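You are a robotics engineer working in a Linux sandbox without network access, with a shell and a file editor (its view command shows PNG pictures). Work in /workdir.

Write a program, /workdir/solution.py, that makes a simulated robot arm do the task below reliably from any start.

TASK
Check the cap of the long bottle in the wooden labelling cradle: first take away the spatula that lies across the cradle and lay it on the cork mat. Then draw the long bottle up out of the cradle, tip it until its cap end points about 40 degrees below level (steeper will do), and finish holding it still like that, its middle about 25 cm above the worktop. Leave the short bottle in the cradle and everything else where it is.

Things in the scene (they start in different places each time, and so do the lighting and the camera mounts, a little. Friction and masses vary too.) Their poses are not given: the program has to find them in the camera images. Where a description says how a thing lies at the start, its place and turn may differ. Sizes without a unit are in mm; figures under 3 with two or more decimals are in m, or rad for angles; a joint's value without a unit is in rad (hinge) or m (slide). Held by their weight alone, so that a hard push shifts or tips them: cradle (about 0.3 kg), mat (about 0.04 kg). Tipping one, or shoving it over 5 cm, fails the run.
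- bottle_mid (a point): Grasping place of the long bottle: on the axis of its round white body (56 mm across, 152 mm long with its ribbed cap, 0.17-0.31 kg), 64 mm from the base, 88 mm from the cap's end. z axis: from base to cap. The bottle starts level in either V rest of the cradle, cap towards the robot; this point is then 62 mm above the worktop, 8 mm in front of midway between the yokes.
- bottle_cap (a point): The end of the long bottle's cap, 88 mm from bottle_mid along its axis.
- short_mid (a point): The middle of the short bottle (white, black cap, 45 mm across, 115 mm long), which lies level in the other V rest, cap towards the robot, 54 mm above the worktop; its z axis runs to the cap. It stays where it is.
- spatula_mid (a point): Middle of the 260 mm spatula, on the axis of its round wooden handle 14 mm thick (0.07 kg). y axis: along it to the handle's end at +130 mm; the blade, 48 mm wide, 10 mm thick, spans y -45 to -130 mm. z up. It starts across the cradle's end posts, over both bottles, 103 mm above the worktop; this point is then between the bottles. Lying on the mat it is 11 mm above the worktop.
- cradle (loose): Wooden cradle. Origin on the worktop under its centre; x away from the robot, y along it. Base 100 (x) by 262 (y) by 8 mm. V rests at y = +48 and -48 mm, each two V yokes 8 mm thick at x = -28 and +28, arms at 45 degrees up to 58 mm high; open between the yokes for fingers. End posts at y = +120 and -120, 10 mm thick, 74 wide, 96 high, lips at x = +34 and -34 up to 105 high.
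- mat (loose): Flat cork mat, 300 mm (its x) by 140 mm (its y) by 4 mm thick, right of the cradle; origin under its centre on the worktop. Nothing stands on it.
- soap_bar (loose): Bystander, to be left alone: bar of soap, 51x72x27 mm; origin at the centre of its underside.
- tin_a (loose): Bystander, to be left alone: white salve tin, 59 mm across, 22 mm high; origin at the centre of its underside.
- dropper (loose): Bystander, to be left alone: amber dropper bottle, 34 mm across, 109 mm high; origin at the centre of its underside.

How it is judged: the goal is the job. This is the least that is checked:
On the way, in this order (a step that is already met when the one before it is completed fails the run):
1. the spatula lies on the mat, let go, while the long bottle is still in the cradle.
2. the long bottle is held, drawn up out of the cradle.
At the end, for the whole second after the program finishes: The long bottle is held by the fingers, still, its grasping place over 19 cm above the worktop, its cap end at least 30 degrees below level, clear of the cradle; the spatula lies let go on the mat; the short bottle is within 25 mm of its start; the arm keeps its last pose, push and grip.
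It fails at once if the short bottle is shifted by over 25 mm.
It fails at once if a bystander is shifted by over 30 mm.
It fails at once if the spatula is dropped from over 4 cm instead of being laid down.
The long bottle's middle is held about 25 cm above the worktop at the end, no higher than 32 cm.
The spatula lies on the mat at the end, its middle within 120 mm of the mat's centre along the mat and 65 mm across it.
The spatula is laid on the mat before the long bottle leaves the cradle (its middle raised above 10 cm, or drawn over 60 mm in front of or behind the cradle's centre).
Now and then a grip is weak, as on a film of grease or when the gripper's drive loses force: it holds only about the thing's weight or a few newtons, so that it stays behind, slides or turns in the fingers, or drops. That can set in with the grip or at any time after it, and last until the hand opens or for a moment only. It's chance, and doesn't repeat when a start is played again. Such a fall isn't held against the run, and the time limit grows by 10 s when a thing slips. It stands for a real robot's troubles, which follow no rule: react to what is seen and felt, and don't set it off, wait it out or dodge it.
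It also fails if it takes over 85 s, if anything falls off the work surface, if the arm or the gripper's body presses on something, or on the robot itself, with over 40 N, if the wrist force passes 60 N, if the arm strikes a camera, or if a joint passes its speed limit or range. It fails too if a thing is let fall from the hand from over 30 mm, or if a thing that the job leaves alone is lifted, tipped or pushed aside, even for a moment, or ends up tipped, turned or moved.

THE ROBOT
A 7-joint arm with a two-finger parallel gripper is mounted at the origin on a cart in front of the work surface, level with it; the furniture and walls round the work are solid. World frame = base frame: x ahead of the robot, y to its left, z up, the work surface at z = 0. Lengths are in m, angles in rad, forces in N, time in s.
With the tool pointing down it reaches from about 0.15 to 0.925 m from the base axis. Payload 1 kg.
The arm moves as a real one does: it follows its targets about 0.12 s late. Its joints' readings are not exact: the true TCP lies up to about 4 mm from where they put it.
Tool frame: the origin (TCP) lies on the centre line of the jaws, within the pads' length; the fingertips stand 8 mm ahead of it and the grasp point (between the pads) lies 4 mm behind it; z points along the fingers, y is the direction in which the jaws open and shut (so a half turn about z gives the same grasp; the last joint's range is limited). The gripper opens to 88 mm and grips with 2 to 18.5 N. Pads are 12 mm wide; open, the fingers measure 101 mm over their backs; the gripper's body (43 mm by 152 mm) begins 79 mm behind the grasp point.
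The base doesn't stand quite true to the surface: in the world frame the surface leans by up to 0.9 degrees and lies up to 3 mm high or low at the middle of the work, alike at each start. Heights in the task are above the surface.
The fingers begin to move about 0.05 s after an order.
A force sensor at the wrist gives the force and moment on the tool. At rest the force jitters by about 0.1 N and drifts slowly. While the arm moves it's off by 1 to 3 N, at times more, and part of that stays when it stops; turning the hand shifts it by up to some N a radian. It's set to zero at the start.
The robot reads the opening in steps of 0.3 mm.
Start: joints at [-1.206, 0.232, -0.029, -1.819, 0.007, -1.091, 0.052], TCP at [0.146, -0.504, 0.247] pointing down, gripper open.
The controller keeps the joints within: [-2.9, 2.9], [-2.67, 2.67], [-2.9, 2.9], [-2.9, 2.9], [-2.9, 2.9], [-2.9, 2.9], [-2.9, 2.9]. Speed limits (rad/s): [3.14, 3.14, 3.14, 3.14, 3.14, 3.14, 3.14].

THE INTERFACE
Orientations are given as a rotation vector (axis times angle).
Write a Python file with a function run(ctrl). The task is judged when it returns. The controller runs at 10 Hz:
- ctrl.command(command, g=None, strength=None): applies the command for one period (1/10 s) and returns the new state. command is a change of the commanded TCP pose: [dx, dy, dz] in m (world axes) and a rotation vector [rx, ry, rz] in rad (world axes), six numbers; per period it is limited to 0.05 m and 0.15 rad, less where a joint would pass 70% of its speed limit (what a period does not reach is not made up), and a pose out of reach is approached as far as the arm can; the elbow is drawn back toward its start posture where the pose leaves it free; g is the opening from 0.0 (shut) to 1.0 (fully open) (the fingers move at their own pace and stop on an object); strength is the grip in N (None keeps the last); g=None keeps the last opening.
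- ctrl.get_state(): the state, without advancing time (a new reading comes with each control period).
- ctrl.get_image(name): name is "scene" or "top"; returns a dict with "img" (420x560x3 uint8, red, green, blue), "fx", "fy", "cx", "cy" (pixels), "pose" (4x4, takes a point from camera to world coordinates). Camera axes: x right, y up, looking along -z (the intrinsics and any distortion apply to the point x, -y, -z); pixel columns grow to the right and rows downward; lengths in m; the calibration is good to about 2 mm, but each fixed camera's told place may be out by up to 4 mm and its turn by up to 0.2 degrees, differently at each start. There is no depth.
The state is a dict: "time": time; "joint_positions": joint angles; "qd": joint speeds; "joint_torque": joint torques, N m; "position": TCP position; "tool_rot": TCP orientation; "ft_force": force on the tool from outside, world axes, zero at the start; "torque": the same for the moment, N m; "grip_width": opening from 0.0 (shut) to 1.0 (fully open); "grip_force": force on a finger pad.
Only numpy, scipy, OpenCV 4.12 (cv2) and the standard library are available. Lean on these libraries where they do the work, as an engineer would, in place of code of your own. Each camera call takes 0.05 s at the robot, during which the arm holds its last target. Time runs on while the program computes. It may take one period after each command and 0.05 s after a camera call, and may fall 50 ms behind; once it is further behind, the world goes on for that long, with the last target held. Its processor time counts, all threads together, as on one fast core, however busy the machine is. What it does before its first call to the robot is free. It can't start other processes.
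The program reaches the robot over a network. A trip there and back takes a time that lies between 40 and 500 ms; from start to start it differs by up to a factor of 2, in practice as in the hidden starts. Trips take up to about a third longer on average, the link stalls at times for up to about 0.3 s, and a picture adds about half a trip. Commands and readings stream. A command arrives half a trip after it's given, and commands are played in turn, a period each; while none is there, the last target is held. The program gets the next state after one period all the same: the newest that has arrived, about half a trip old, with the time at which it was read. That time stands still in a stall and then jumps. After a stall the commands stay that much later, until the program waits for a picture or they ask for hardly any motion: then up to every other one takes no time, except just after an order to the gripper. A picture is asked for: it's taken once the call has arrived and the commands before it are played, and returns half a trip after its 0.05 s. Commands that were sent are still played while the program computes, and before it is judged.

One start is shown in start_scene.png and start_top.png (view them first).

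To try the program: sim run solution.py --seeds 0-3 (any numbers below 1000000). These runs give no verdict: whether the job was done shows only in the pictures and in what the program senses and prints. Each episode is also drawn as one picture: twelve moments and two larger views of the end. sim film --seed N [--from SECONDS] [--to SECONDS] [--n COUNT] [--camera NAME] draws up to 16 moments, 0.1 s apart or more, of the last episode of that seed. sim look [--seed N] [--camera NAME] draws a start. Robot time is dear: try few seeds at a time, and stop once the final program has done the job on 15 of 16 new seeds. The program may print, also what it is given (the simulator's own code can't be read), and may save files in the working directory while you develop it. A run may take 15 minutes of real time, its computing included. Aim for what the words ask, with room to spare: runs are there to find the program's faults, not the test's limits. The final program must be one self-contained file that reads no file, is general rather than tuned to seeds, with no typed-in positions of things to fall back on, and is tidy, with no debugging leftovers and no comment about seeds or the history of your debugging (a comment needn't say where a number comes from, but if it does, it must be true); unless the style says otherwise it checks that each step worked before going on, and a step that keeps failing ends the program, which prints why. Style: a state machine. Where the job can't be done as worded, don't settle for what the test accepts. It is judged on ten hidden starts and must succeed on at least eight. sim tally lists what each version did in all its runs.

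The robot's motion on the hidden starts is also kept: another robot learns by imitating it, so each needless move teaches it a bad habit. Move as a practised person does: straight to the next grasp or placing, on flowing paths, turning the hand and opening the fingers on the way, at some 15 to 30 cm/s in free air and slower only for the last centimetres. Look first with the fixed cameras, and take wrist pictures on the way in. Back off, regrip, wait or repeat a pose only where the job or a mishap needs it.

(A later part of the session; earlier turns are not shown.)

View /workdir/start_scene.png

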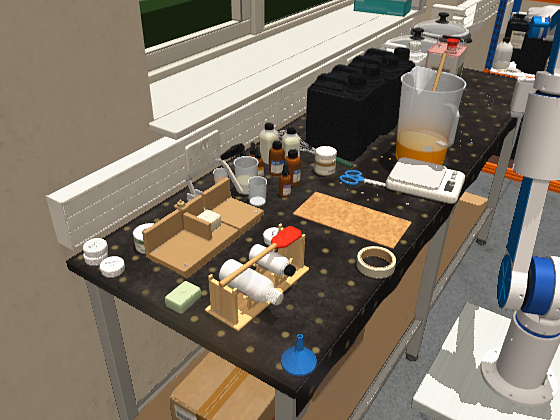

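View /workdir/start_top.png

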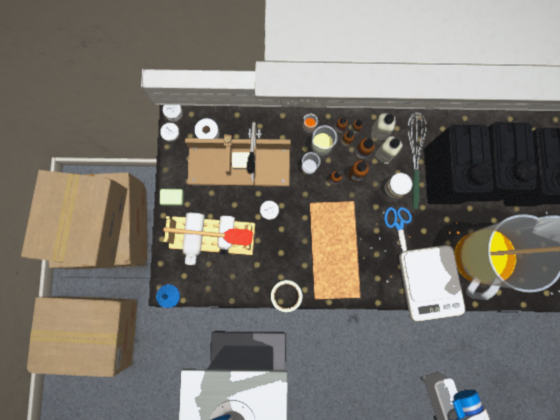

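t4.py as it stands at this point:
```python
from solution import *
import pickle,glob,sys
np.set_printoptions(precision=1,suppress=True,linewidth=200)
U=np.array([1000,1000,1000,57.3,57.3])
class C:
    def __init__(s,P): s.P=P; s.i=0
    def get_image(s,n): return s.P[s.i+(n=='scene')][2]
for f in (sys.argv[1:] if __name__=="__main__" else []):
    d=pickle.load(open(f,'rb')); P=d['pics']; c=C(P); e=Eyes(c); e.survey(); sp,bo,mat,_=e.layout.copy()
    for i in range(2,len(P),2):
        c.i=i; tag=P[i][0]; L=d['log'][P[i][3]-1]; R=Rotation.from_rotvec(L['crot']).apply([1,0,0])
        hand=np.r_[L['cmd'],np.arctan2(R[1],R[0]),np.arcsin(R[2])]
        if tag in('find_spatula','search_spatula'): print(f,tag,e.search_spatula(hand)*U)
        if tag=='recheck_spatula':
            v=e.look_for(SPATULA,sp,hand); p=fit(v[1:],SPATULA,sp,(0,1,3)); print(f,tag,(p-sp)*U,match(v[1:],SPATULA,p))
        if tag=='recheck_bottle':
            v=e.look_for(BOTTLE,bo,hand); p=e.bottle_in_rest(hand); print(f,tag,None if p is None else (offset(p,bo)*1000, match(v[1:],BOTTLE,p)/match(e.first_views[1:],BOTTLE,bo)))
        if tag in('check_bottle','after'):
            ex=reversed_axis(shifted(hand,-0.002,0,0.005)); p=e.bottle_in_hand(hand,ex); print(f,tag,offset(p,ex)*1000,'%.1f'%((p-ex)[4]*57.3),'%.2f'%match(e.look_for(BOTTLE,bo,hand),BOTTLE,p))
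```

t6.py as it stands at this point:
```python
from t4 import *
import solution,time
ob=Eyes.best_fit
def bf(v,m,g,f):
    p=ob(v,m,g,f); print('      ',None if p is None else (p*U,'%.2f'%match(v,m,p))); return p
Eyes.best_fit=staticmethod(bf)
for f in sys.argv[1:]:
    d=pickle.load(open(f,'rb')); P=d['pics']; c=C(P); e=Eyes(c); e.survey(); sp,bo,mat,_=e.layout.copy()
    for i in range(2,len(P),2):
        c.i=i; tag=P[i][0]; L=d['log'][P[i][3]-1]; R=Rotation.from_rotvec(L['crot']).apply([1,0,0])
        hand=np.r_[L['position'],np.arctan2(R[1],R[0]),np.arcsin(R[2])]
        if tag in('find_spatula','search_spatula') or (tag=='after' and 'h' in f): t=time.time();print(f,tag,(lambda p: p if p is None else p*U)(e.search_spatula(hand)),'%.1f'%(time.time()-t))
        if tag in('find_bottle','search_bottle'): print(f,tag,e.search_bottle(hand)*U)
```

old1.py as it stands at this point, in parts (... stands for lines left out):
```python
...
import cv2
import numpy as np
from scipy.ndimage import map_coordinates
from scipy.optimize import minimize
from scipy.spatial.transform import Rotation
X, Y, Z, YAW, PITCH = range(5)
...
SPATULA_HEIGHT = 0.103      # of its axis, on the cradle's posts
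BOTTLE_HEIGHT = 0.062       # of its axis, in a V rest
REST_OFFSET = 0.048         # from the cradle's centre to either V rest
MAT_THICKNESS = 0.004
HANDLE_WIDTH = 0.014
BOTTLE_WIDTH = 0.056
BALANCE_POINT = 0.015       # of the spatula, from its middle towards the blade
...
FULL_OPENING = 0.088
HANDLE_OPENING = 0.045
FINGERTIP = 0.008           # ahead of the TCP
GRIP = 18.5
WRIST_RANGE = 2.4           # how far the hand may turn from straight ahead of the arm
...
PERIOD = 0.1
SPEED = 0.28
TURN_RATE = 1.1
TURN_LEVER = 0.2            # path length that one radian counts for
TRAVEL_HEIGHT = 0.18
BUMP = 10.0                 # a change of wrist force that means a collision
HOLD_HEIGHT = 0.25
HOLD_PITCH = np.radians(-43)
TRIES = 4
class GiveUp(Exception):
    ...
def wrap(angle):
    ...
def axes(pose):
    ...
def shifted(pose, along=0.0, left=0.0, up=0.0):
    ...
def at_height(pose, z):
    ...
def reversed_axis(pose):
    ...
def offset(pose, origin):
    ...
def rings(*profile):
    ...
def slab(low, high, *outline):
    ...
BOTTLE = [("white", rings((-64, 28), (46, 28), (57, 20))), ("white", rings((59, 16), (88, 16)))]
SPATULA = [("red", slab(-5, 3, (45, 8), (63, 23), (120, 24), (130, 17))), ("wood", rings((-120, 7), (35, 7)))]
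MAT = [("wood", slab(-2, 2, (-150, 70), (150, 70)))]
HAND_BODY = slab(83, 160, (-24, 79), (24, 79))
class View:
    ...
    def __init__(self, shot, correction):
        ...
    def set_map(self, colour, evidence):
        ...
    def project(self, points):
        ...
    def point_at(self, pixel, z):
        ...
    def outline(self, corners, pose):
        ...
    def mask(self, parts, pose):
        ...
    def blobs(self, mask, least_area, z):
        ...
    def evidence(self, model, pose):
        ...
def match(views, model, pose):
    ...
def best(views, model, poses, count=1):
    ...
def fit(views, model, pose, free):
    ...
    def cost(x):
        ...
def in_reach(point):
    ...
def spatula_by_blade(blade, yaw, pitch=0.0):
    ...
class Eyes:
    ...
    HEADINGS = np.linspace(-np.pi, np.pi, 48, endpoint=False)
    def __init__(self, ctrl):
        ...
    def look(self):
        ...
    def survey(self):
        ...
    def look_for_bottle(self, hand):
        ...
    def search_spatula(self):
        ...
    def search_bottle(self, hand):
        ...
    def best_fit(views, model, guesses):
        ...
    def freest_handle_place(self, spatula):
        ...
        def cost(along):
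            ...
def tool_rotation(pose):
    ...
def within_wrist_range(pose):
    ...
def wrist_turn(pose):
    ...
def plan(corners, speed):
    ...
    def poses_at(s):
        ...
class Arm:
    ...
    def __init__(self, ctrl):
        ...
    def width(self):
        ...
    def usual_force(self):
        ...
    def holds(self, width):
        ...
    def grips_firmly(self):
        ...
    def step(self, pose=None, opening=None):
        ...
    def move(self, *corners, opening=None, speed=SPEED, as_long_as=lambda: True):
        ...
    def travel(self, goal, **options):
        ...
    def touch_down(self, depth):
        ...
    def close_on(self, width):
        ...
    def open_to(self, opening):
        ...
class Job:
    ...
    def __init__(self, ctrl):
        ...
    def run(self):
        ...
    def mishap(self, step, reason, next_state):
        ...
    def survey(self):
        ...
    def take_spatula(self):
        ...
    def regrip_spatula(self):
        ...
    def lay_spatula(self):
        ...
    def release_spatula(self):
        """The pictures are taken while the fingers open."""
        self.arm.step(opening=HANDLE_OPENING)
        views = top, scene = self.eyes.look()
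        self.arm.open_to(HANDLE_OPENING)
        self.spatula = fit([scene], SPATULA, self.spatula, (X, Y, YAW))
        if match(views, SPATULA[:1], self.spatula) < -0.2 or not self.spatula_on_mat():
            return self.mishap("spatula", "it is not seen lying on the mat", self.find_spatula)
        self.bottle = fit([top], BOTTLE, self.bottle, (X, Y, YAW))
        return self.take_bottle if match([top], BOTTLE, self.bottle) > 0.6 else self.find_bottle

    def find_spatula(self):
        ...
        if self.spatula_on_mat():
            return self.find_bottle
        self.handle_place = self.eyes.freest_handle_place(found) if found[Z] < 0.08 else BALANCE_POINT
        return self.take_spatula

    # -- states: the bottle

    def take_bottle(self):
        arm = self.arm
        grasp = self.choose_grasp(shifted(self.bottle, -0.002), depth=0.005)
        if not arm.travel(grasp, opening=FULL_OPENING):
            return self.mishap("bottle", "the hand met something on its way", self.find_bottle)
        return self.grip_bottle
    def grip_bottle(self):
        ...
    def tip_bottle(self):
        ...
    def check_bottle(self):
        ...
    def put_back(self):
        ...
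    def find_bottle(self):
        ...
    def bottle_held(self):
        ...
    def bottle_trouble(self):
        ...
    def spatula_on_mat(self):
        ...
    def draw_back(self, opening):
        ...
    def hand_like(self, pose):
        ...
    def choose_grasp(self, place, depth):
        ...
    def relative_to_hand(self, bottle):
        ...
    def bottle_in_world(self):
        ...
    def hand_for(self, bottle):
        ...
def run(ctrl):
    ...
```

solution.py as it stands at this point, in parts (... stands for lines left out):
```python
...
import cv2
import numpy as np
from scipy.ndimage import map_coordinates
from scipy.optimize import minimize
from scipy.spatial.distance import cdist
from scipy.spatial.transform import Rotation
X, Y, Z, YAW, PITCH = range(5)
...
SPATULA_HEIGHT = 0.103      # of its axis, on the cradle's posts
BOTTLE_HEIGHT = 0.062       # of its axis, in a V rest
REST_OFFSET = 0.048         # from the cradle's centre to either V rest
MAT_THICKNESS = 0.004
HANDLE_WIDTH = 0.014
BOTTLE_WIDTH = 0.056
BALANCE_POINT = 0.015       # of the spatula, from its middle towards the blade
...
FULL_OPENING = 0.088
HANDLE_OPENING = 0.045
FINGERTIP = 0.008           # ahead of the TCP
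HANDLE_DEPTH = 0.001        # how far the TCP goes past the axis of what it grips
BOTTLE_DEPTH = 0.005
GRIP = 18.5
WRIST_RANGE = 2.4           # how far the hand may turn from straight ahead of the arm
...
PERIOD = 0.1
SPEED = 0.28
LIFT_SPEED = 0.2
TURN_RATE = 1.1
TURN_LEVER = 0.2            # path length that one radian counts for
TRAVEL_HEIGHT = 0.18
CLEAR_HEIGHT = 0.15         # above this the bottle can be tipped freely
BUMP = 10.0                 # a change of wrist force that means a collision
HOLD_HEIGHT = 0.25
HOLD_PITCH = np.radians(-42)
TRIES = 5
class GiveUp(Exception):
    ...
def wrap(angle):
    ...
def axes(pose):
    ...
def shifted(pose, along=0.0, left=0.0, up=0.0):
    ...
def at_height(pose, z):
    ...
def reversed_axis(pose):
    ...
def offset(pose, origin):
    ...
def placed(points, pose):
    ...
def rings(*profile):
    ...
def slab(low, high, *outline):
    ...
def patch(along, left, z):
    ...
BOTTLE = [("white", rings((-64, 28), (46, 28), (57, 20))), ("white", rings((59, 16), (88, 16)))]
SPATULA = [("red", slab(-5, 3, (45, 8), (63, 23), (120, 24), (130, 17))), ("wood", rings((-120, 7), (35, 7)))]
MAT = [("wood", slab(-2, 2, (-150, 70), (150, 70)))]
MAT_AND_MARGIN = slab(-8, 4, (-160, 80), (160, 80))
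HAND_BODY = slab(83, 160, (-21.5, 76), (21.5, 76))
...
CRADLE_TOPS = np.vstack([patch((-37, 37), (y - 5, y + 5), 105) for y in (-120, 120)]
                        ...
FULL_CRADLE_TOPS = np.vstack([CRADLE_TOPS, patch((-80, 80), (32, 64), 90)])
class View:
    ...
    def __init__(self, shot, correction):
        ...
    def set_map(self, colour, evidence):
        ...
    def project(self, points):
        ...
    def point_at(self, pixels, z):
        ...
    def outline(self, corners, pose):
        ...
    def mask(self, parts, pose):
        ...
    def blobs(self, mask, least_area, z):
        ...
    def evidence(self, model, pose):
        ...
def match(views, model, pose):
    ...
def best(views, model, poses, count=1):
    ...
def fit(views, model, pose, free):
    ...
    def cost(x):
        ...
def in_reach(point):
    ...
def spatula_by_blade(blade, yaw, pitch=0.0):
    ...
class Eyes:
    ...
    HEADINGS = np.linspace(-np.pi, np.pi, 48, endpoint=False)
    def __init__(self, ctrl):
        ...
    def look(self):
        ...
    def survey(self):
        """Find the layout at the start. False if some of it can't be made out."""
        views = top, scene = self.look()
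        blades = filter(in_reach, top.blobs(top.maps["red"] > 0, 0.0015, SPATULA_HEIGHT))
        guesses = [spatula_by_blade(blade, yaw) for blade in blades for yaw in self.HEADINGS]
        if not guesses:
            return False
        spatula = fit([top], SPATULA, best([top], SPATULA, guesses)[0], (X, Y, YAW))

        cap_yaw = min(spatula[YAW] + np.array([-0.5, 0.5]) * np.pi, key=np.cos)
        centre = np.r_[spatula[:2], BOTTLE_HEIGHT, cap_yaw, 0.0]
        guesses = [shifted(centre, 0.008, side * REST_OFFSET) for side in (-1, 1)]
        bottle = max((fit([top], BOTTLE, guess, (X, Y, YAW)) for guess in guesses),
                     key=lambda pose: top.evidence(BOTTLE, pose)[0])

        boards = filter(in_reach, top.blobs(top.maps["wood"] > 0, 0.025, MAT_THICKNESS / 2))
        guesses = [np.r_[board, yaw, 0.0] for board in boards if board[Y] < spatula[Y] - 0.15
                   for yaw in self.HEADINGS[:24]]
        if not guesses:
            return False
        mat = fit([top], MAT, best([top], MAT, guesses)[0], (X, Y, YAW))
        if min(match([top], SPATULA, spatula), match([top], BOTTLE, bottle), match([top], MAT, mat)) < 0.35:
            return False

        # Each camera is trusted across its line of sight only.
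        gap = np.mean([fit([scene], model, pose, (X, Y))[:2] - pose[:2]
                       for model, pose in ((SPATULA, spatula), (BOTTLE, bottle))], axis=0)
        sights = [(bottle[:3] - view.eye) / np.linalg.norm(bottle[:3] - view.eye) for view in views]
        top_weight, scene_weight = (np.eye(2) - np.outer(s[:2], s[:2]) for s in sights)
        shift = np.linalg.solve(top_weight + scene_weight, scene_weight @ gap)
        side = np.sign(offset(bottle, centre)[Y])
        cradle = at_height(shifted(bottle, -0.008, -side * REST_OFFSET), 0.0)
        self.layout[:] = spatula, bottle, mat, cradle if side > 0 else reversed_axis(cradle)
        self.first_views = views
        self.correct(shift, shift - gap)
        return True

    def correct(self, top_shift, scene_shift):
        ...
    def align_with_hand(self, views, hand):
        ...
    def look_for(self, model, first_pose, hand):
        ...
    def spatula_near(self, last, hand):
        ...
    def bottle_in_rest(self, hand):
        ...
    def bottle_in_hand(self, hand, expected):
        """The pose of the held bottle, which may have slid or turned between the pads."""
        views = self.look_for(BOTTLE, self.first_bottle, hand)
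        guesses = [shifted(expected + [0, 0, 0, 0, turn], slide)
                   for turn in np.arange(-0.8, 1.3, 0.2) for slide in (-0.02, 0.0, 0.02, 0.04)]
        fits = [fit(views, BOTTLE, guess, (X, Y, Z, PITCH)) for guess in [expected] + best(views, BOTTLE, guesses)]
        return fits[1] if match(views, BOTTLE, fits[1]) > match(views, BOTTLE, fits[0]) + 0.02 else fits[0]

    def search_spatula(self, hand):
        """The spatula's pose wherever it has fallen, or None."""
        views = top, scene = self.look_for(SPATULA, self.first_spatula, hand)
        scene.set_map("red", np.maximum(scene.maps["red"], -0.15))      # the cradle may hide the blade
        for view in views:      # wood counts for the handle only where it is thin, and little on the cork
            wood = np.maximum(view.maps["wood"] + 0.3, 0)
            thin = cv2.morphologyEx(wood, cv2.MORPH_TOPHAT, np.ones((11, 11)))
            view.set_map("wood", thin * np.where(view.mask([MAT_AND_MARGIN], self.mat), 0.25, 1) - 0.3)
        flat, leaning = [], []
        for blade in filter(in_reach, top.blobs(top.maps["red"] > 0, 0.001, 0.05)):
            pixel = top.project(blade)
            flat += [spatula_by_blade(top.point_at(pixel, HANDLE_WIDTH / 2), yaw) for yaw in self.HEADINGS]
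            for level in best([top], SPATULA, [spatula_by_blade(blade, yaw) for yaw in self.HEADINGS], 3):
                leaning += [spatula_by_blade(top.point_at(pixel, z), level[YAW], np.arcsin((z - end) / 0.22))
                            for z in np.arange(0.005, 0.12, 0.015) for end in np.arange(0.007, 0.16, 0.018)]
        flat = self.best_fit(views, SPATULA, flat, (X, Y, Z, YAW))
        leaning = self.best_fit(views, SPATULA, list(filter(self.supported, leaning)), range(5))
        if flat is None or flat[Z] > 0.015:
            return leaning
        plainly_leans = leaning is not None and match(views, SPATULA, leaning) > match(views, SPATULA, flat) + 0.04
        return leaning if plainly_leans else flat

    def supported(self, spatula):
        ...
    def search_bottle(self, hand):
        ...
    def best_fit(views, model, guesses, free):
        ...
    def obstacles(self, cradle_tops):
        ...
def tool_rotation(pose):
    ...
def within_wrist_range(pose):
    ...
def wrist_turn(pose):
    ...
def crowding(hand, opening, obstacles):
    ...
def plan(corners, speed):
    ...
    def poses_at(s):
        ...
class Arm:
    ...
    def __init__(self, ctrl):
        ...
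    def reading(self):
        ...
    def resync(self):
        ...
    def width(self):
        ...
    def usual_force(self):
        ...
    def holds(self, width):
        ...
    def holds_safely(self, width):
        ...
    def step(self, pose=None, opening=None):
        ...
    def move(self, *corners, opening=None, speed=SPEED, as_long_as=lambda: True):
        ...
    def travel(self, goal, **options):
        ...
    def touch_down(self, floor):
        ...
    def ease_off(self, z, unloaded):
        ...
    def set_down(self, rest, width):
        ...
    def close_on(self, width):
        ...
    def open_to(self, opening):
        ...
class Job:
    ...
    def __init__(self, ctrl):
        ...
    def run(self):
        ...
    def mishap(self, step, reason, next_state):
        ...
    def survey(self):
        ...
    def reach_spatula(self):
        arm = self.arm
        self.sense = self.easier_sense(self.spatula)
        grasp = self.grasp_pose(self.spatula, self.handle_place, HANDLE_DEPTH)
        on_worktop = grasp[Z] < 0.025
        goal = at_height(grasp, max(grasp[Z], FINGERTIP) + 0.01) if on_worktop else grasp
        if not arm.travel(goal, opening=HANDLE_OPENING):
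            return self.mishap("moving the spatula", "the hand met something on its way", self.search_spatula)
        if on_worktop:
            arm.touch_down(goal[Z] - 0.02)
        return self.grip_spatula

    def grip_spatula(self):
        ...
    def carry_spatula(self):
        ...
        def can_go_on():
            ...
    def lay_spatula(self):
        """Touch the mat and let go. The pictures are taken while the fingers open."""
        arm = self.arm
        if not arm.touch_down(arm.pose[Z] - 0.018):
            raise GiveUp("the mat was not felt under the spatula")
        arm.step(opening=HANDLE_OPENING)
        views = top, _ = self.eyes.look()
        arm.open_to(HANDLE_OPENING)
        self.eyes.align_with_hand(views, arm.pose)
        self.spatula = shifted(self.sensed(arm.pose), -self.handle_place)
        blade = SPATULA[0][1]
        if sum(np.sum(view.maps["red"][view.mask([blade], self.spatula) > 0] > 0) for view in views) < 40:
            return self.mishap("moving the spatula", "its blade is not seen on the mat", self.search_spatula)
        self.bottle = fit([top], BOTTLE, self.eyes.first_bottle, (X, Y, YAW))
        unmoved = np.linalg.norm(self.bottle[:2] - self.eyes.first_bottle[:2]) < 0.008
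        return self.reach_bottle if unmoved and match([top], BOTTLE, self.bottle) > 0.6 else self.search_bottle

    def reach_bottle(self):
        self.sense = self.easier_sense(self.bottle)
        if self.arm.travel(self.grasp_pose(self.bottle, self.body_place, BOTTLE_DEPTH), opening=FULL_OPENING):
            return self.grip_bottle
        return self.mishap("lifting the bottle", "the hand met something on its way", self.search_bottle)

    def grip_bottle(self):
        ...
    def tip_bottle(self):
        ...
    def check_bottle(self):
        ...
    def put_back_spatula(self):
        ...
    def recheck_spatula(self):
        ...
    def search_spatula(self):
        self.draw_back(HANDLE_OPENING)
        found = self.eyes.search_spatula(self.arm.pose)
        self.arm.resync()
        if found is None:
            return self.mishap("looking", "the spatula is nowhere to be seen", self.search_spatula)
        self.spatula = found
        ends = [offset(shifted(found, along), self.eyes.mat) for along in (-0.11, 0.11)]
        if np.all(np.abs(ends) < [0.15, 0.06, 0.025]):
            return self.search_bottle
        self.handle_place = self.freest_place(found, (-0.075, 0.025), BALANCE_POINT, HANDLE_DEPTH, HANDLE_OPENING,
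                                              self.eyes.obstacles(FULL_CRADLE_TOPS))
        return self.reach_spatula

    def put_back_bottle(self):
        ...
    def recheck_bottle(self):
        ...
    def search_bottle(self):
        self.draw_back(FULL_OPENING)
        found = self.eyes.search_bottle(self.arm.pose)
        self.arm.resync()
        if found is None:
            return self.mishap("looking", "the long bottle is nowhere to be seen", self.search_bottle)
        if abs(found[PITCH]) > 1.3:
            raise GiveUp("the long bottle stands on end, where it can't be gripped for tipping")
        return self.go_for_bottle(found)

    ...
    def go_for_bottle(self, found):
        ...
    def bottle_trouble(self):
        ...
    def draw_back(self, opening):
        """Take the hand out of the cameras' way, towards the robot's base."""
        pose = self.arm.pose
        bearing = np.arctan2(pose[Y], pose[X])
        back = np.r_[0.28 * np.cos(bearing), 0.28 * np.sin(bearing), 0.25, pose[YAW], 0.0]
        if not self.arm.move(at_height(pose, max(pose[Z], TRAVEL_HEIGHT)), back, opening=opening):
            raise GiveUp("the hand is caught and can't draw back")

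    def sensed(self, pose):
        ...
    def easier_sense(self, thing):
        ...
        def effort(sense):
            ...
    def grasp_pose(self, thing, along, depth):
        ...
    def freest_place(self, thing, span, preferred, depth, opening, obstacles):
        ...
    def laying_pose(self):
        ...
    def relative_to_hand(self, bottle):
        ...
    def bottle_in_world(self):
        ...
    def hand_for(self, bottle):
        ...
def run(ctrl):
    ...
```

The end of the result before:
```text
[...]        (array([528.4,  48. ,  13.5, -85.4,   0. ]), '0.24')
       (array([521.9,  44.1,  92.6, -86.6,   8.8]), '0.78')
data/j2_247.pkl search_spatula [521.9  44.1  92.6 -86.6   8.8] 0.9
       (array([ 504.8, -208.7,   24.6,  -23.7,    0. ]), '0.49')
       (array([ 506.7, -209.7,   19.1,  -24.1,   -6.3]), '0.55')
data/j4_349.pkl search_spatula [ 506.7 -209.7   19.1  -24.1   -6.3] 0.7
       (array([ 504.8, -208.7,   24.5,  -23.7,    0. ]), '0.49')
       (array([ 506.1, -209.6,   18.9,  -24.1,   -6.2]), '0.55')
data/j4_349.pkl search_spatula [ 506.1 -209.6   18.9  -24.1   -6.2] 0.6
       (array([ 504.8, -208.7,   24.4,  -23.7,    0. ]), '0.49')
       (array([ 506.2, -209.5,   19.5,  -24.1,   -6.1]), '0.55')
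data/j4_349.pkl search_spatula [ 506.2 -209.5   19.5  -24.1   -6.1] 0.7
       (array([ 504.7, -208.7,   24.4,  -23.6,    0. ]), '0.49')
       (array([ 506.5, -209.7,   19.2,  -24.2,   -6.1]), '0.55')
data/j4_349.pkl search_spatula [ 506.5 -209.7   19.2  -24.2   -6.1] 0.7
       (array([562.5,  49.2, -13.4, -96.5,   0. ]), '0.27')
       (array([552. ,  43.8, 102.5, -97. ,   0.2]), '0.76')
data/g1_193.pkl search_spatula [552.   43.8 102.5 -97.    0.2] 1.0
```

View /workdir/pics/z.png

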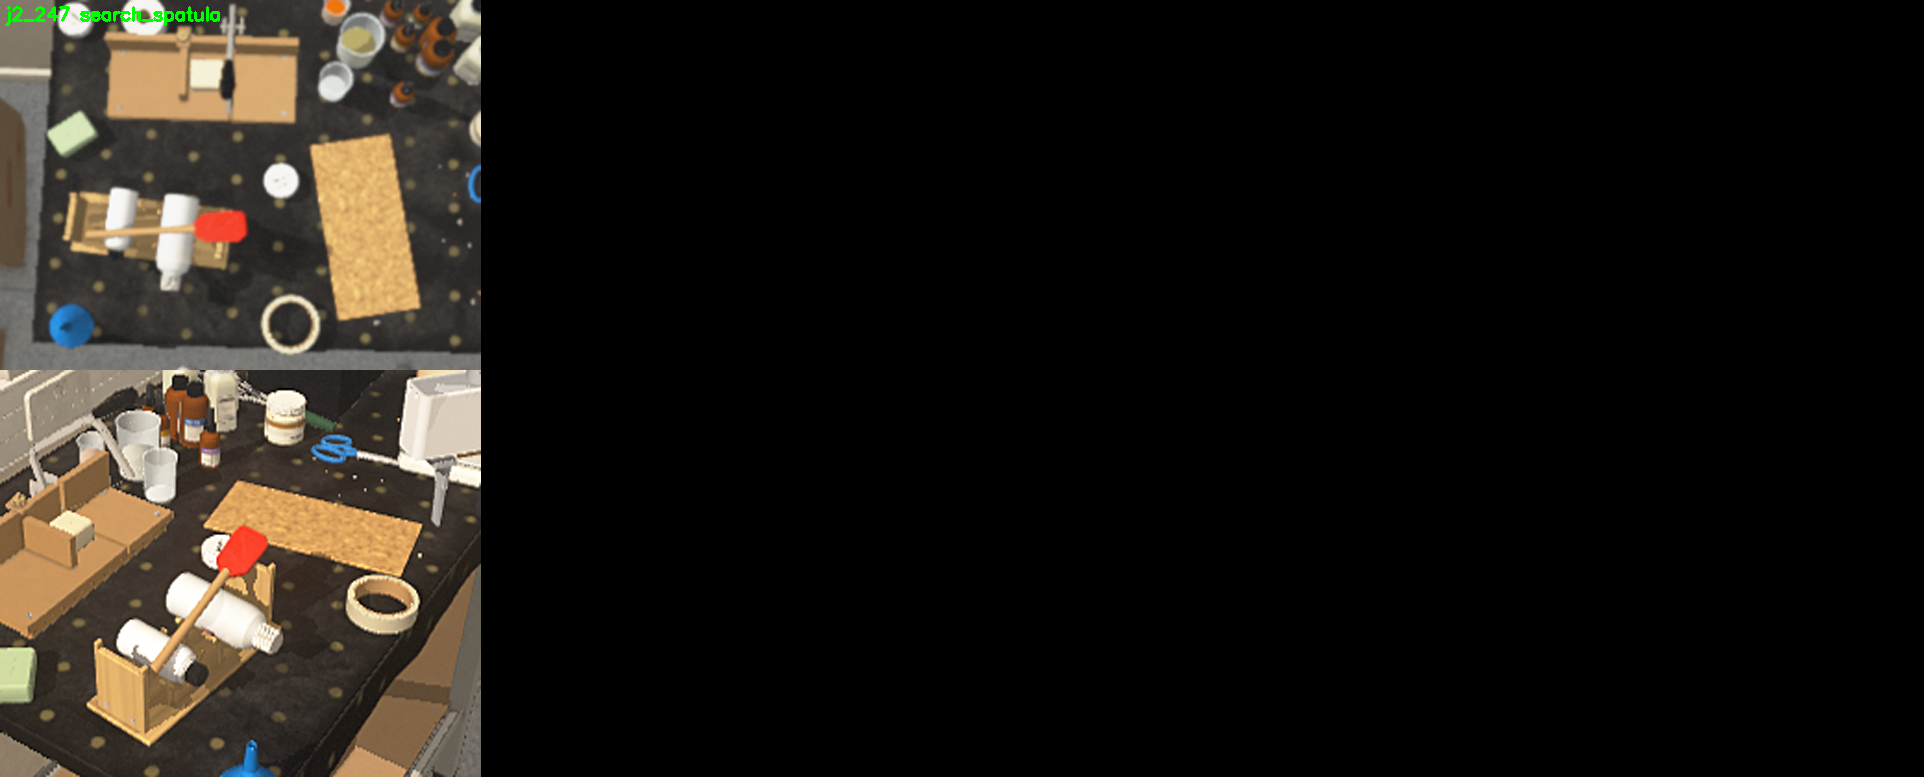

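```bash
cd /workdir; python3 - <<'E'
s=open('solution.py').read()
def rep(a,b):
    global s
    assert s.count(a)==1,(s.count(a),a)
    s=s.replace(a,b)
rep('''        boards = filter(in_reach, top.blobs(top.maps["wood"] > 0, 0.025, MAT_THICKNESS / 2))
''','''        broad_wood = cv2.erode((top.maps["wood"] > 0).astype(np.uint8), np.ones((7, 7)))
        boards = filter(in_reach, top.blobs(broad_wood, 0.02, MAT_THICKNESS / 2))
''')
rep('''        self.draw_back(HANDLE_OPENING)
''','''        if not self.draw_back(HANDLE_OPENING):
            return self.mishap("looking", "the hand caught on something as it drew back", self.search_spatula)
''')
rep('''        self.draw_back(FULL_OPENING)
''','''        if not self.draw_back(FULL_OPENING):
            return self.mishap("looking", "the hand caught on something as it drew back", self.search_bottle)
''')
rep('''        if not self.arm.move(at_height(pose, max(pose[Z], TRAVEL_HEIGHT)), back, opening=opening):
            raise GiveUp("the hand is caught and can't draw back")
''','''        return self.arm.move(at_height(pose, max(pose[Z], TRAVEL_HEIGHT)), back, opening=opening)
''')
open('solution.py','w').write(s)
E
cat > t9.py <<'E'
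from t4 import *
import copy
o=[]
for f in sorted(glob.glob('data/[fghij]?_*.pkl')):
    d=pickle.load(open(f,'rb')); L=d['log']; tags=[l['tag'] for l in L]
    if any('search_spatula'==t or 'find_spatula'==t for t in tags): continue
    k=[i for i,t in enumerate(tags) if t in('reach_bottle','take_bottle')]
    if not k: continue
    k=k[0]; R=Rotation.from_rotvec(L[k]['crot']); 
    pre=[l for l in L[k-22:k] if 0.009<l['position'][2]<0.018]; post=L[k:k+2]
    dT=np.mean([l['torque'] for l in pre],0)-np.mean([l['torque'] for l in post],0); dF=np.mean([l['ft_force'] for l in pre],0)-np.mean([l['ft_force'] for l in post],0)
    o.append((dT@R.apply([0,-1,0])/0.69*1000,dF[2]))
print(np.array(o).T,np.mean(o,0),np.std(o,0)/np.sqrt(len(o)))
files=sorted(glob.glob('data/[fghij]?_*.pkl')); bad=0
for gain in (0.6,0.75,1.25,(1.1,1,0.85),(0.88,1,1.1)):
    errs=[]
    for f in files:
        P=pickle.load(open(f,'rb'))['pics'][:2]; e=Eyes(C(P)); e.survey(); ref=e.layout.copy()
        Q=copy.deepcopy(P)
        for q in Q: q[2]['img']=np.clip(q[2]['img']*np.array(gain),0,255).astype(np.uint8)
        e=Eyes(C(Q)); ok=e.survey(); errs.append(np.abs(e.layout-ref)[:,:2].max()*1000 if ok else -1)
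    print(gain,np.array(errs))
E
python3 t9.py; cat solution.py
```

```text
[[14.   9.1 10.1  4.3  5.  16.4 25.2 -1.1  5.8 13.5 22.8]
 [-0.7 -0.7 -0.6 -0.5 -0.6 -0.4 -0.5 -0.6 -0.7 -0.7 -0.6]] [11.4 -0.6] [2.3 0. ]
0.6 [ 0.9 -1.   1.4  0.7  1.3  0.9  1.6 -1.   0.9  0.9  0.8  0.7 -1.   0.9  1.   1.  -1.   0.8 -1.   1. ]
0.75 [1.3 0.4 0.6 0.5 0.6 0.4 1.  0.5 0.5 0.5 0.4 0.5 1.1 0.5 0.5 0.6 1.1 0.5 0.8 0.6]
1.25 [1.7 1.1 0.3 1.2 0.3 0.4 0.6 0.6 0.5 0.4 0.4 0.3 0.6 0.4 0.5 0.4 0.6 0.4 2.4 0.4]
(1.1, 1, 0.85) [0.5 0.3 1.1 1.8 0.6 0.4 1.5 0.6 0.4 0.7 0.6 0.5 0.4 0.7 0.7 0.6 0.4 3.2 0.9 0.6]
(0.88, 1, 1.1) [1.5 0.4 0.2 1.1 0.7 0.2 0.1 0.3 0.2 0.1 0.2 0.3 0.3 0.1 0.2 0.5 0.3 0.1 0.4 0.5]
"""Lay the spatula on the cork mat, then draw the long bottle out of the cradle and hold it cap down.

Things are found by fitting their outlines to colour evidence in the two fixed cameras.
The job is a state machine (class Job): each state does one step, checks it and names the next.

A pose is (x, y, z, yaw, pitch): a place, and the heading and rise of an axis through it. That axis
runs to the cap of a bottle, to the blade of the spatula, along the mat, and along the hand's x.
"""
import cv2
import numpy as np
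from scipy.ndimage import map_coordinates
from scipy.optimize import minimize
from scipy.spatial.distance import cdist
from scipy.spatial.transform import Rotation

X, Y, Z, YAW, PITCH = range(5)

# The things
SPATULA_HEIGHT = 0.103      # of its axis, on the cradle's posts
BOTTLE_HEIGHT = 0.062       # of its axis, in a V rest
REST_OFFSET = 0.048         # from the cradle's centre to either V rest
MAT_THICKNESS = 0.004
HANDLE_WIDTH = 0.014
BOTTLE_WIDTH = 0.056
BALANCE_POINT = 0.015       # of the spatula, from its middle towards the blade

# The hand
FULL_OPENING = 0.088
HANDLE_OPENING = 0.045
FINGERTIP = 0.008           # ahead of the TCP
HANDLE_DEPTH = 0.001        # how far the TCP goes past the axis of what it grips
BOTTLE_DEPTH = 0.005
GRIP = 18.5
WRIST_RANGE = 2.4           # how far the hand may turn from straight ahead of the arm

# The motion
PERIOD = 0.1
SPEED = 0.28
LIFT_SPEED = 0.2
TURN_RATE = 1.1
TURN_LEVER = 0.2            # path length that one radian counts for
TRAVEL_HEIGHT = 0.18
CLEAR_HEIGHT = 0.15         # above this the bottle can be tipped freely
BUMP = 10.0                 # a change of wrist force that means a collision
HOLD_HEIGHT = 0.25
HOLD_PITCH = np.radians(-42)
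TRIES = 5


class GiveUp(Exception):
    """The job can't go on; the message says why."""


# ---------------------------------------------------------------- geometry

def wrap(angle):
    return (angle + np.pi) % (2 * np.pi) - np.pi


def axes(pose):
    """Columns: along the pose's axis, level to its left, and upward across it."""
    c, s, cp, sp = np.cos(pose[YAW]), np.sin(pose[YAW]), np.cos(pose[PITCH]), np.sin(pose[PITCH])
    return np.array([[c * cp, -s, -c * sp], [s * cp, c, -s * sp], [sp, 0.0, cp]])


def shifted(pose, along=0.0, left=0.0, up=0.0):
    return np.r_[pose[:3] + axes(pose) @ [along, left, up], pose[3:]]


def at_height(pose, z):
    return np.r_[pose[:2], z, pose[3:]]


def reversed_axis(pose):
    return np.r_[pose[:3], pose[YAW] + np.pi, -pose[PITCH]]


def offset(pose, origin):
    """The place of pose in the axes of origin."""
    return (pose[:3] - origin[:3]) @ axes(origin)


def placed(points, pose):
    """Points given in the axes of a pose, in the world."""
    return points @ axes(pose).T + pose[:3]


def rings(*profile):
    """Corners of a round part, from (place along the axis, radius) in mm."""
    turn = np.linspace(0, 2 * np.pi, 16, endpoint=False)
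    return np.array([[s, r * np.cos(t), r * np.sin(t)] for s, r in profile for t in turn]) / 1000


def slab(low, high, *outline):
    """Corners of a flat part, from (place along the axis, half width) in mm."""
    return np.array([[s, side * w, z] for s, w in outline for side in (-1, 1) for z in (low, high)]) / 1000


def patch(along, left, z):
    """Points all over a level rectangle, from its two ranges and its height in mm."""
    spans = [np.linspace(low, high, 2 + int(high - low) // 8) for low, high in (along, left)]
    return np.array([[a, b, z] for a in spans[0] for b in spans[1]]) / 1000


# A model is a list of convex parts, each with its colour.
BOTTLE = [("white", rings((-64, 28), (46, 28), (57, 20))), ("white", rings((59, 16), (88, 16)))]
SPATULA = [("red", slab(-5, 3, (45, 8), (63, 23), (120, 24), (130, 17))), ("wood", rings((-120, 7), (35, 7)))]
MAT = [("wood", slab(-2, 2, (-150, 70), (150, 70)))]
MAT_AND_MARGIN = slab(-8, 4, (-160, 80), (160, 80))
HAND_BODY = slab(83, 160, (-21.5, 76), (21.5, 76))

# Points on top of the end posts, the yokes and the short bottle, and on top of the long bottle,
# in the axes of a cradle that has the long bottle in its left rest.
CRADLE_TOPS = np.vstack([patch((-37, 37), (y - 5, y + 5), 105) for y in (-120, 120)]
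                        + [patch((x - 4, x + 4), (-90, 90), 58) for x in (-28, 28)]
                        + [patch((-58, 58), (-70, -26), 77)])
FULL_CRADLE_TOPS = np.vstack([CRADLE_TOPS, patch((-80, 80), (32, 64), 90)])


# ---------------------------------------------------------------- vision

class View:
    """One picture, with maps of the evidence (-1 to 1) for each colour."""

    def __init__(self, shot, correction):
        self.focal = np.array([shot["fx"], -shot["fy"]])
        self.centre = np.array([shot["cx"], shot["cy"]])
        self.rotation = shot["pose"][:3, :3]
        self.eye = shot["pose"][:3, 3] + correction
        self.image = shot["img"].astype(np.float32)
        sample = self.image[::3, ::3].reshape(-1, 3)
        low, high = sample.min(1), sample.max(1)
        pale = sample[(low > 0.55 * np.percentile(low, 99)) & (high < 250) & (low > 0.8 * high)].mean(0)
        r, g, b = cv2.split(self.image * (pale.mean() / pale))
        self.maps, self.row_sums = {}, {}
        self.set_map("red", np.minimum((r - 1.9 * g - 10) / 40, (r - g - 75) / 30))
        self.set_map("wood", np.minimum((r - b - 42) / 20, -self.maps["red"]))
        self.set_map("white", (np.minimum(r, b) - abs(r - b) - abs(g - b) / 2 - 80) / 35)

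    def set_map(self, colour, evidence):
        self.maps[colour] = np.clip(evidence, -1, 1).astype(np.float32)
        self.row_sums[colour] = np.cumsum(cv2.GaussianBlur(self.maps[colour], (0, 0), 0.7), axis=1)

    def project(self, points):
        local = (points - self.eye) @ self.rotation
        return self.centre + self.focal * local[..., :2] / -local[..., 2:]

    def point_at(self, pixels, z):
        """Where the lines of sight through the pixels are at height z."""
        rays = ((pixels - self.centre) / self.focal) @ self.rotation[:, :2].T - self.rotation[:, 2]
        return self.eye + rays * (z - self.eye[2]) / rays[..., 2:]

    def outline(self, corners, pose):
        pixels = self.project(placed(corners, pose))
        return cv2.convexHull(pixels.astype(np.float32))[:, 0].astype(float)

    def mask(self, parts, pose):
        mask = np.zeros(self.image.shape[:2], np.uint8)
        for corners in parts:
            cv2.fillConvexPoly(mask, self.outline(corners, pose).round().astype(np.int32), 1)
        return mask

    def blobs(self, mask, least_area, z):
        """Centres of the mask's patches that cover least_area (m2) or more, placed at height z."""
        _, _, stats, centres = cv2.connectedComponentsWithStats(mask.astype(np.uint8))
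        pixel_area = ((self.eye[2] - z) / self.focal[0]) ** 2
        large = stats[1:, cv2.CC_STAT_AREA] * pixel_area >= least_area
        return [self.point_at(centre, z) for centre in centres[1:][large]]

    def evidence(self, model, pose):
        """The evidence summed inside the model's outline, row by row, and the outline's area."""
        total = area = 0.0
        for colour, corners in model:
            u, v = self.outline(corners, pose).T
            spacing = np.ptp(v) / 48
            rows = v.min() + spacing * (np.arange(48) + 0.5)
            share = (rows[:, None] - v) / (np.roll(v, -1) - v + 1e-9)
            cuts = np.where((share >= 0) & (share <= 1), u + share * (np.roll(u, -1) - u), np.nan)
            ends = np.array([np.fmin.reduce(cuts, axis=1), np.fmax.reduce(cuts, axis=1)])
            left, right = map_coordinates(self.row_sums[colour], [[rows, rows], ends - 0.5], order=1, mode="nearest")
            total += spacing * np.sum(right - left)
            area += spacing * np.sum(ends[1] - ends[0])
        return total, area


def match(views, model, pose):
    """How well the model at this pose agrees with the views, from -1 to 1."""
    total, area = np.sum([view.evidence(model, pose) for view in views], axis=0)
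    return total / area


def best(views, model, poses, count=1):
    return sorted(poses, key=lambda pose: -match(views, model, pose))[:count]


def fit(views, model, pose, free):
    """Refine the free coordinates of the pose."""
    steps = np.diag([0.006, 0.006, 0.006, 0.06, 0.06])[list(free)]

    def cost(x):
        return -sum(view.evidence(model, pose + x @ steps)[0] for view in views)

    simplex = np.vstack([np.zeros(len(steps)), np.eye(len(steps))])
    options = {"initial_simplex": simplex, "xatol": 0.05, "fatol": np.inf, "maxfev": 60 * len(steps)}
    return pose + minimize(cost, simplex[0], method="Nelder-Mead", options=options).x @ steps


def in_reach(point):
    return point[X] > 0.2 and np.hypot(point[X], point[Y]) < 0.85


def spatula_by_blade(blade, yaw, pitch=0.0):
    return shifted(np.r_[blade, yaw, pitch], along=-0.09)


class Eyes:
    """The two fixed cameras. survey() comes first: it also brings them into agreement."""

    HEADINGS = np.linspace(-np.pi, np.pi, 48, endpoint=False)

    def __init__(self, ctrl):
        self.ctrl = ctrl
        self.corrections = {"top": np.zeros(3), "scene": np.zeros(3)}
        self.first_views = None
        self.layout = np.zeros((4, 5))      # the poses at the start, a row each
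        self.first_spatula, self.first_bottle, self.mat, self.cradle = self.layout

    def look(self):
        shots = {name: self.ctrl.get_image(name) for name in self.corrections}
        return [View(shot, self.corrections[name]) for name, shot in shots.items()]

    def survey(self):
        """Find the layout at the start. False if some of it can't be made out."""
        views = top, scene = self.look()
        blades = filter(in_reach, top.blobs(top.maps["red"] > 0, 0.0015, SPATULA_HEIGHT))
        guesses = [spatula_by_blade(blade, yaw) for blade in blades for yaw in self.HEADINGS]
        if not guesses:
            return False
        spatula = fit([top], SPATULA, best([top], SPATULA, guesses)[0], (X, Y, YAW))

        cap_yaw = min(spatula[YAW] + np.array([-0.5, 0.5]) * np.pi, key=np.cos)
        centre = np.r_[spatula[:2], BOTTLE_HEIGHT, cap_yaw, 0.0]
        guesses = [shifted(centre, 0.008, side * REST_OFFSET) for side in (-1, 1)]
        bottle = max((fit([top], BOTTLE, guess, (X, Y, YAW)) for guess in guesses),
                     key=lambda pose: top.evidence(BOTTLE, pose)[0])

        broad_wood = cv2.erode((top.maps["wood"] > 0).astype(np.uint8), np.ones((7, 7)))
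        boards = filter(in_reach, top.blobs(broad_wood, 0.02, MAT_THICKNESS / 2))
        guesses = [np.r_[board, yaw, 0.0] for board in boards if board[Y] < spatula[Y] - 0.15
                   for yaw in self.HEADINGS[:24]]
        if not guesses:
            return False
        mat = fit([top], MAT, best([top], MAT, guesses)[0], (X, Y, YAW))
        if min(match([top], SPATULA, spatula), match([top], BOTTLE, bottle), match([top], MAT, mat)) < 0.35:
            return False

        # Each camera is trusted across its line of sight only.
        gap = np.mean([fit([scene], model, pose, (X, Y))[:2] - pose[:2]
                       for model, pose in ((SPATULA, spatula), (BOTTLE, bottle))], axis=0)
        sights = [(bottle[:3] - view.eye) / np.linalg.norm(bottle[:3] - view.eye) for view in views]
        top_weight, scene_weight = (np.eye(2) - np.outer(s[:2], s[:2]) for s in sights)
        shift = np.linalg.solve(top_weight + scene_weight, scene_weight @ gap)
        side = np.sign(offset(bottle, centre)[Y])
        cradle = at_height(shifted(bottle, -0.008, -side * REST_OFFSET), 0.0)
        self.layout[:] = spatula, bottle, mat, cradle if side > 0 else reversed_axis(cradle)
        self.first_views = views
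        self.correct(shift, shift - gap)
        return True

    def correct(self, top_shift, scene_shift):
        """Shift the cameras' told places, and the layout with the top camera, from which it was taken."""
        for correction, view, shift in zip(self.corrections.values(), self.first_views, (top_shift, scene_shift)):
            correction[:2] += shift
            view.eye[:2] += shift
        self.layout[:, :2] += top_shift

    def align_with_hand(self, views, hand):
        """Correct the cameras, and these views, so that the hand is seen where the arm puts it."""
        top, body = views[0], [("white", HAND_BODY)]
        seen = fit([top], body, hand, (X, Y))
        error = hand[:2] - seen[:2]
        if match([top], body, seen) > 0.55 and np.linalg.norm(error) < 0.012:
            self.correct(error, error)
            for view in views:
                view.eye[:2] += error

    def look_for(self, model, first_pose, hand):
        """Views in which neither the hand nor what is unchanged since the survey counts for the model's colours."""
        views = self.look()
        for view, first in zip(views, self.first_views):
            own = cv2.dilate(first.mask([corners for _, corners in model], first_pose), None) > 0
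            others = (abs(cv2.GaussianBlur(view.image - first.image, (0, 0), 1)).max(axis=2) < 10) & ~own
            hidden = cv2.dilate(view.mask([HAND_BODY], hand), None) > 0
            for colour in dict(model):
                evidence = view.maps[colour]
                view.set_map(colour, np.where(hidden, 0.0, np.where(others, np.minimum(evidence, -0.3), evidence)))
        return views

    def spatula_near(self, last, hand):
        """The spatula's pose if it still lies about where it lay, else None. The hand may be over it."""
        _, scene = self.look_for(SPATULA, self.first_spatula, hand)
        pose = fit([scene], SPATULA, last, (X, Y, YAW))
        near = np.linalg.norm(pose[:2] - last[:2]) < 0.012 and abs(pose[YAW] - last[YAW]) < 0.1
        return pose if near and match([scene], SPATULA, pose) > 0.3 else None

    def bottle_in_rest(self, hand):
        """The long bottle's pose if it lies in its V rest, else None. The hand may be over it."""
        _, scene = self.look_for(BOTTLE, self.first_bottle, hand)
        pose = best([scene], BOTTLE, [shifted(self.first_bottle, along) for along in np.arange(-0.03, 0.03, 0.001)])[0]
        usual = match(self.first_views[1:], BOTTLE, self.first_bottle)
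        return pose if match([scene], BOTTLE, pose) > 0.8 * usual else None

    def bottle_in_hand(self, hand, expected):
        """The pose of the held bottle, which may have slid or turned between the pads."""
< truncated lines 322-514 >
...pose[Z])), at_height(goal, height), goal, **options)

    def touch_down(self, floor):
        """Creep down, no lower than floor, and rest just clear of what is met. False if nothing is.

        The command is kept within a few mm of the last reading, which bounds the push whatever the delay.
        """
        unloaded = self.usual_force()[Z]
        for _ in range(80):
            reached = self.state["position"][Z]
            if self.forces[-1][Z] - unloaded > 2.5:
                self.ease_off(reached + 0.002, unloaded)
                return True
            if reached < floor + 0.0015:
                break
            self.step(at_height(self.pose, np.clip(max(reached - 0.005, floor), self.pose[Z] - 0.0015, self.pose[Z])))
        return False

    def ease_off(self, z, unloaded):
        """Rise to z and let the push die away, so that the fingers won't drag what they touched."""
        for _ in range(6):
            self.step(at_height(self.pose, z))
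            if self.forces[-1][Z] - unloaded < 1.5:
                return

    def set_down(self, rest, width):
        """Take a slipping thing back to its rest, creeping where fingers that had lost it would come down on it."""
        above = at_height(rest, np.clip(self.pose[Z], rest[Z], rest[Z] + width / 2 + 0.016))
        level = at_height(rest, np.clip(self.pose[Z], above[Z], max(above[Z], CLEAR_HEIGHT)))
        if self.move(level, above, speed=LIFT_SPEED, as_long_as=lambda: self.holds(width)):
            self.touch_down(rest[Z] - 0.003)

    def close_on(self, width):
        """Shut the fingers. True if they then press firmly on something of this width."""
        for _ in range(15):
            self.step(opening=0.0)
            if self.weak_periods == 0 or self.width < 0.002:
                break
        return self.holds_safely(width) and self.width > width - 0.0025

    def open_to(self, opening):
        """Open the fingers and wait until they have let go."""
        self.state = self.ctrl.get_state()
        for _ in range(20):
            if self.width > opening - 0.015:
                return
            self.step(opening=opening)
        raise GiveUp("the fingers don't open")


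# ---------------------------------------------------------------- the job

class Job:
    """The state machine. Each state is a method that returns the next state, or None when done."""

    def __init__(self, ctrl):
        self.arm, self.eyes = Arm(ctrl), Eyes(ctrl)
        self.spatula = self.bottle = None               # where they were last seen lying
        self.handle_place = BALANCE_POINT               # where along the spatula it is gripped
        self.body_place = -0.002                        # the same for the bottle: a little towards the yokes' gap
        self.sense = 1          # 1 if the hand's x runs with the gripped thing's axis, -1 if against it
        self.in_hand = None     # the bottle in the hand's axes: place, then pitch
        self.mishaps = {}

    def run(self):
        state = self.survey
        while state:
            state = state()

    def mishap(self, step, reason, next_state):
        """Count a failure of this step, and go on to next_state unless it keeps failing."""
        self.mishaps[step] = self.mishaps.get(step, 0) + 1
        print(f"{self.arm.state['time']:.1f} s, {step}: {reason}")
        if self.mishaps[step] >= TRIES:
            raise GiveUp(f"{step} failed {TRIES} times, last because {reason}")
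        return next_state

    # -- states: the job as it goes when nothing slips

    def survey(self):
        if not self.eyes.survey():
            return self.mishap("looking", "the spatula, the long bottle or the mat was not seen", self.survey)
        self.spatula = self.eyes.first_spatula.copy()
        return self.reach_spatula

    def reach_spatula(self):
        arm = self.arm
        self.sense = self.easier_sense(self.spatula)
        grasp = self.grasp_pose(self.spatula, self.handle_place, HANDLE_DEPTH)
        on_worktop = grasp[Z] < 0.025
        goal = at_height(grasp, max(grasp[Z], FINGERTIP) + 0.01) if on_worktop else grasp
        if not arm.travel(goal, opening=HANDLE_OPENING):
            return self.mishap("moving the spatula", "the hand met something on its way", self.search_spatula)
        if on_worktop:
            arm.touch_down(goal[Z] - 0.02)
        return self.grip_spatula

    def grip_spatula(self):
        if self.arm.close_on(HANDLE_WIDTH):
            return self.carry_spatula
        weak = self.arm.holds(HANDLE_WIDTH) and self.arm.weak_periods > 0
        self.arm.open_to(HANDLE_OPENING)
        if weak:
            return self.mishap("moving the spatula", "the grip is weak", self.grip_spatula)
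        return self.mishap("moving the spatula", "the fingers missed the handle", self.search_spatula)

    def carry_spatula(self):
        """If the grip weakens, the spatula goes back while it is over its old place, and else on to the mat."""
        arm, start = self.arm, self.arm.pose

        def can_go_on():
            under_way = np.linalg.norm(arm.pose[:2] - start[:2]) > 0.03
            return arm.holds(HANDLE_WIDTH) if under_way else arm.holds_safely(HANDLE_WIDTH)

        if arm.travel(self.laying_pose(), as_long_as=can_go_on):
            return self.lay_spatula
        if not arm.holds(HANDLE_WIDTH):
            return self.mishap("moving the spatula", "it slipped from the fingers", self.recheck_spatula)
        if arm.holds_safely(HANDLE_WIDTH):
            arm.move(at_height(arm.pose, arm.pose[Z] + 0.03))
            return self.mishap("moving the spatula", "it met something on its way", self.carry_spatula)
        return self.mishap("moving the spatula", "the grip weakened", self.put_back_spatula)

    def lay_spatula(self):
        """Touch the mat and let go. The pictures are taken while the fingers open."""
        arm = self.arm
        if not arm.touch_down(arm.pose[Z] - 0.018):
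            raise GiveUp("the mat was not felt under the spatula")
        arm.step(opening=HANDLE_OPENING)
        views = top, _ = self.eyes.look()
        arm.open_to(HANDLE_OPENING)
        self.eyes.align_with_hand(views, arm.pose)
        self.spatula = shifted(self.sensed(arm.pose), -self.handle_place)
        blade = SPATULA[0][1]
        if sum(np.sum(view.maps["red"][view.mask([blade], self.spatula) > 0] > 0) for view in views) < 40:
            return self.mishap("moving the spatula", "its blade is not seen on the mat", self.search_spatula)
        self.bottle = fit([top], BOTTLE, self.eyes.first_bottle, (X, Y, YAW))
        unmoved = np.linalg.norm(self.bottle[:2] - self.eyes.first_bottle[:2]) < 0.008
        return self.reach_bottle if unmoved and match([top], BOTTLE, self.bottle) > 0.6 else self.search_bottle

    def reach_bottle(self):
        self.sense = self.easier_sense(self.bottle)
        if self.arm.travel(self.grasp_pose(self.bottle, self.body_place, BOTTLE_DEPTH), opening=FULL_OPENING):
            return self.grip_bottle
        return self.mishap("lifting the bottle", "the hand met something on its way", self.search_bottle)

    def grip_bottle(self):
        if self.arm.close_on(BOTTLE_WIDTH):
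            self.in_hand = self.relative_to_hand(self.bottle)
            return self.tip_bottle
        weak = self.arm.holds(BOTTLE_WIDTH) and self.arm.weak_periods > 0
        self.arm.open_to(FULL_OPENING)
        if weak:
            return self.mishap("lifting the bottle", "the grip is weak", self.grip_bottle)
        return self.mishap("lifting the bottle", "the fingers missed its body", self.search_bottle)

    def tip_bottle(self):
        """Draw it straight up, and tip it on the rest of the way."""
        arm = self.arm
        goal = self.hand_for(np.r_[self.bottle[:2], HOLD_HEIGHT, self.bottle[YAW], HOLD_PITCH])
        clear = at_height(arm.pose, max(arm.pose[Z], CLEAR_HEIGHT))
        if arm.move(clear, goal, speed=LIFT_SPEED, as_long_as=lambda: arm.holds_safely(BOTTLE_WIDTH)):
            return self.check_bottle
        return self.bottle_trouble()

    def check_bottle(self):
        """Two looks tell whether it is held as it should be, and still."""
        arm, seen = self.arm, [self.bottle_in_world()]
        arm.step()
        for _ in range(2):
            arm.step()
            seen.append(self.eyes.bottle_in_hand(arm.pose, seen[-1]))
            arm.step()
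            if not arm.holds_safely(BOTTLE_WIDTH):
                return self.bottle_trouble()
        _, before, now = seen
        self.in_hand = self.relative_to_hand(now)
        if np.linalg.norm(offset(now, before)[[X, Z]]) > 0.004 or abs(now[PITCH] - before[PITCH]) > 0.05:
            return self.mishap("lifting the bottle", "it is sliding in the fingers", self.put_back_bottle)
        if now[PITCH] > HOLD_PITCH + 0.07 or abs(now[Z] - HOLD_HEIGHT) > 0.02:
            return self.mishap("lifting the bottle", "it has shifted in the fingers", self.tip_bottle)
        print(f"Done: the long bottle is held {100 * now[Z]:.0f} cm up, "
              f"its cap {-np.degrees(now[PITCH]):.0f} degrees below level.")
        return None

    # -- states: after a mishap

    def put_back_spatula(self):
        """Set the spatula down where it was taken, to grip it afresh."""
        self.arm.set_down(self.grasp_pose(self.spatula, self.handle_place, HANDLE_DEPTH), HANDLE_WIDTH)
        if not self.arm.holds(HANDLE_WIDTH):
            return self.recheck_spatula
        self.arm.open_to(HANDLE_OPENING)
        return self.reach_spatula

    def recheck_spatula(self):
        """Let go, and see whether it has merely stayed behind."""
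        self.arm.step(opening=HANDLE_OPENING)
        found = self.eyes.spatula_near(self.spatula, self.arm.pose)
        self.arm.open_to(HANDLE_OPENING)
        if found is None:
            return self.search_spatula
        self.spatula = found
        return self.reach_spatula

    def search_spatula(self):
        if not self.draw_back(HANDLE_OPENING):
            return self.mishap("looking", "the hand caught on something as it drew back", self.search_spatula)
        found = self.eyes.search_spatula(self.arm.pose)
        self.arm.resync()
        if found is None:
            return self.mishap("looking", "the spatula is nowhere to be seen", self.search_spatula)
        self.spatula = found
        ends = [offset(shifted(found, along), self.eyes.mat) for along in (-0.11, 0.11)]
        if np.all(np.abs(ends) < [0.15, 0.06, 0.025]):
            return self.search_bottle
        self.handle_place = self.freest_place(found, (-0.075, 0.025), BALANCE_POINT, HANDLE_DEPTH, HANDLE_OPENING,
                                              self.eyes.obstacles(FULL_CRADLE_TOPS))
        return self.reach_spatula

    def put_back_bottle(self):
        """Set the bottle down where it was taken, to grip it afresh."""
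        self.arm.set_down(self.hand_for(self.bottle), BOTTLE_WIDTH)
        return self.recheck_bottle

    def recheck_bottle(self):
        """Let go, and see whether it lies in its rest."""
        self.arm.step(opening=FULL_OPENING)
        found = self.eyes.bottle_in_rest(self.arm.pose)
        self.arm.open_to(FULL_OPENING)
        return self.search_bottle if found is None else self.go_for_bottle(found)

    def search_bottle(self):
        if not self.draw_back(FULL_OPENING):
            return self.mishap("looking", "the hand caught on something as it drew back", self.search_bottle)
        found = self.eyes.search_bottle(self.arm.pose)
        self.arm.resync()
        if found is None:
            return self.mishap("looking", "the long bottle is nowhere to be seen", self.search_bottle)
        if abs(found[PITCH]) > 1.3:
            raise GiveUp("the long bottle stands on end, where it can't be gripped for tipping")
        return self.go_for_bottle(found)

    # -- helpers

    def go_for_bottle(self, found):
        self.bottle = found
        self.body_place = self.freest_place(found, (-0.045, 0.035), 0.0, BOTTLE_DEPTH, FULL_OPENING,
                                            self.eyes.obstacles(CRADLE_TOPS))
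        return self.reach_bottle

    def bottle_trouble(self):
        if self.arm.holds(BOTTLE_WIDTH):
            return self.mishap("lifting the bottle", "the grip weakened or the bottle caught", self.put_back_bottle)
        return self.mishap("lifting the bottle", "it slipped from the fingers", self.recheck_bottle)

    def draw_back(self, opening):
        """Take the hand out of the cameras' way, towards the robot's base."""
        pose = self.arm.pose
        bearing = np.arctan2(pose[Y], pose[X])
        back = np.r_[0.28 * np.cos(bearing), 0.28 * np.sin(bearing), 0.25, pose[YAW], 0.0]
        return self.arm.move(at_height(pose, max(pose[Z], TRAVEL_HEIGHT)), back, opening=opening)

    def sensed(self, pose):
        """From the hand's axis to that of the thing it grips, or back."""
        return within_wrist_range(pose if self.sense > 0 else reversed_axis(pose))

    def easier_sense(self, thing):
        """Which way round the hand takes this thing with the lesser turn, within the wrist's range."""
        def effort(sense):
            hand = within_wrist_range(thing if sense > 0 else reversed_axis(thing))
            return wrist_turn(hand) > WRIST_RANGE, abs(hand[YAW] - self.arm.pose[YAW])

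        return min((1, -1), key=effort)

    def grasp_pose(self, thing, along, depth):
        """The hand square to the thing at a place along it, as far as it can lean, the TCP depth past its axis."""
        place = shifted(thing, along)
        return shifted(self.sensed(np.r_[place[:4], np.clip(place[PITCH], -0.6, 0.6)]), up=-depth)

    def freest_place(self, thing, span, preferred, depth, opening, obstacles):
        """The place along the thing, near the preferred one, where the hand has most room."""
        return min(np.arange(*span, 0.0025), key=lambda along: 0.1 * abs(along - preferred)
                   + crowding(self.grasp_pose(thing, along, depth), opening, obstacles))

    def laying_pose(self):
        """The hand just above the mat, the spatula along its middle."""
        hands = [self.sensed(shifted(lay, self.handle_place)) for lay in (self.eyes.mat, reversed_axis(self.eyes.mat))]
        return at_height(min(hands, key=wrist_turn), MAT_THICKNESS + FINGERTIP + 0.003)

    def relative_to_hand(self, bottle):
        hand = self.arm.pose
        return np.r_[offset(bottle, hand) * [1, 0, 1], self.sensed(bottle)[PITCH] - hand[PITCH]]

    def bottle_in_world(self):
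        return self.sensed(shifted(self.arm.pose, *self.in_hand[:3]) + [0, 0, 0, 0, self.in_hand[3]])

    def hand_for(self, bottle):
        """The hand's pose that puts the held bottle at this pose."""
        return shifted(self.sensed(bottle) - [0, 0, 0, 0, self.in_hand[3]], *-self.in_hand[:3])


def run(ctrl):
    try:
        Job(ctrl).run()
    except GiveUp as reason:
        print(f"Stopped: {reason}.")
```

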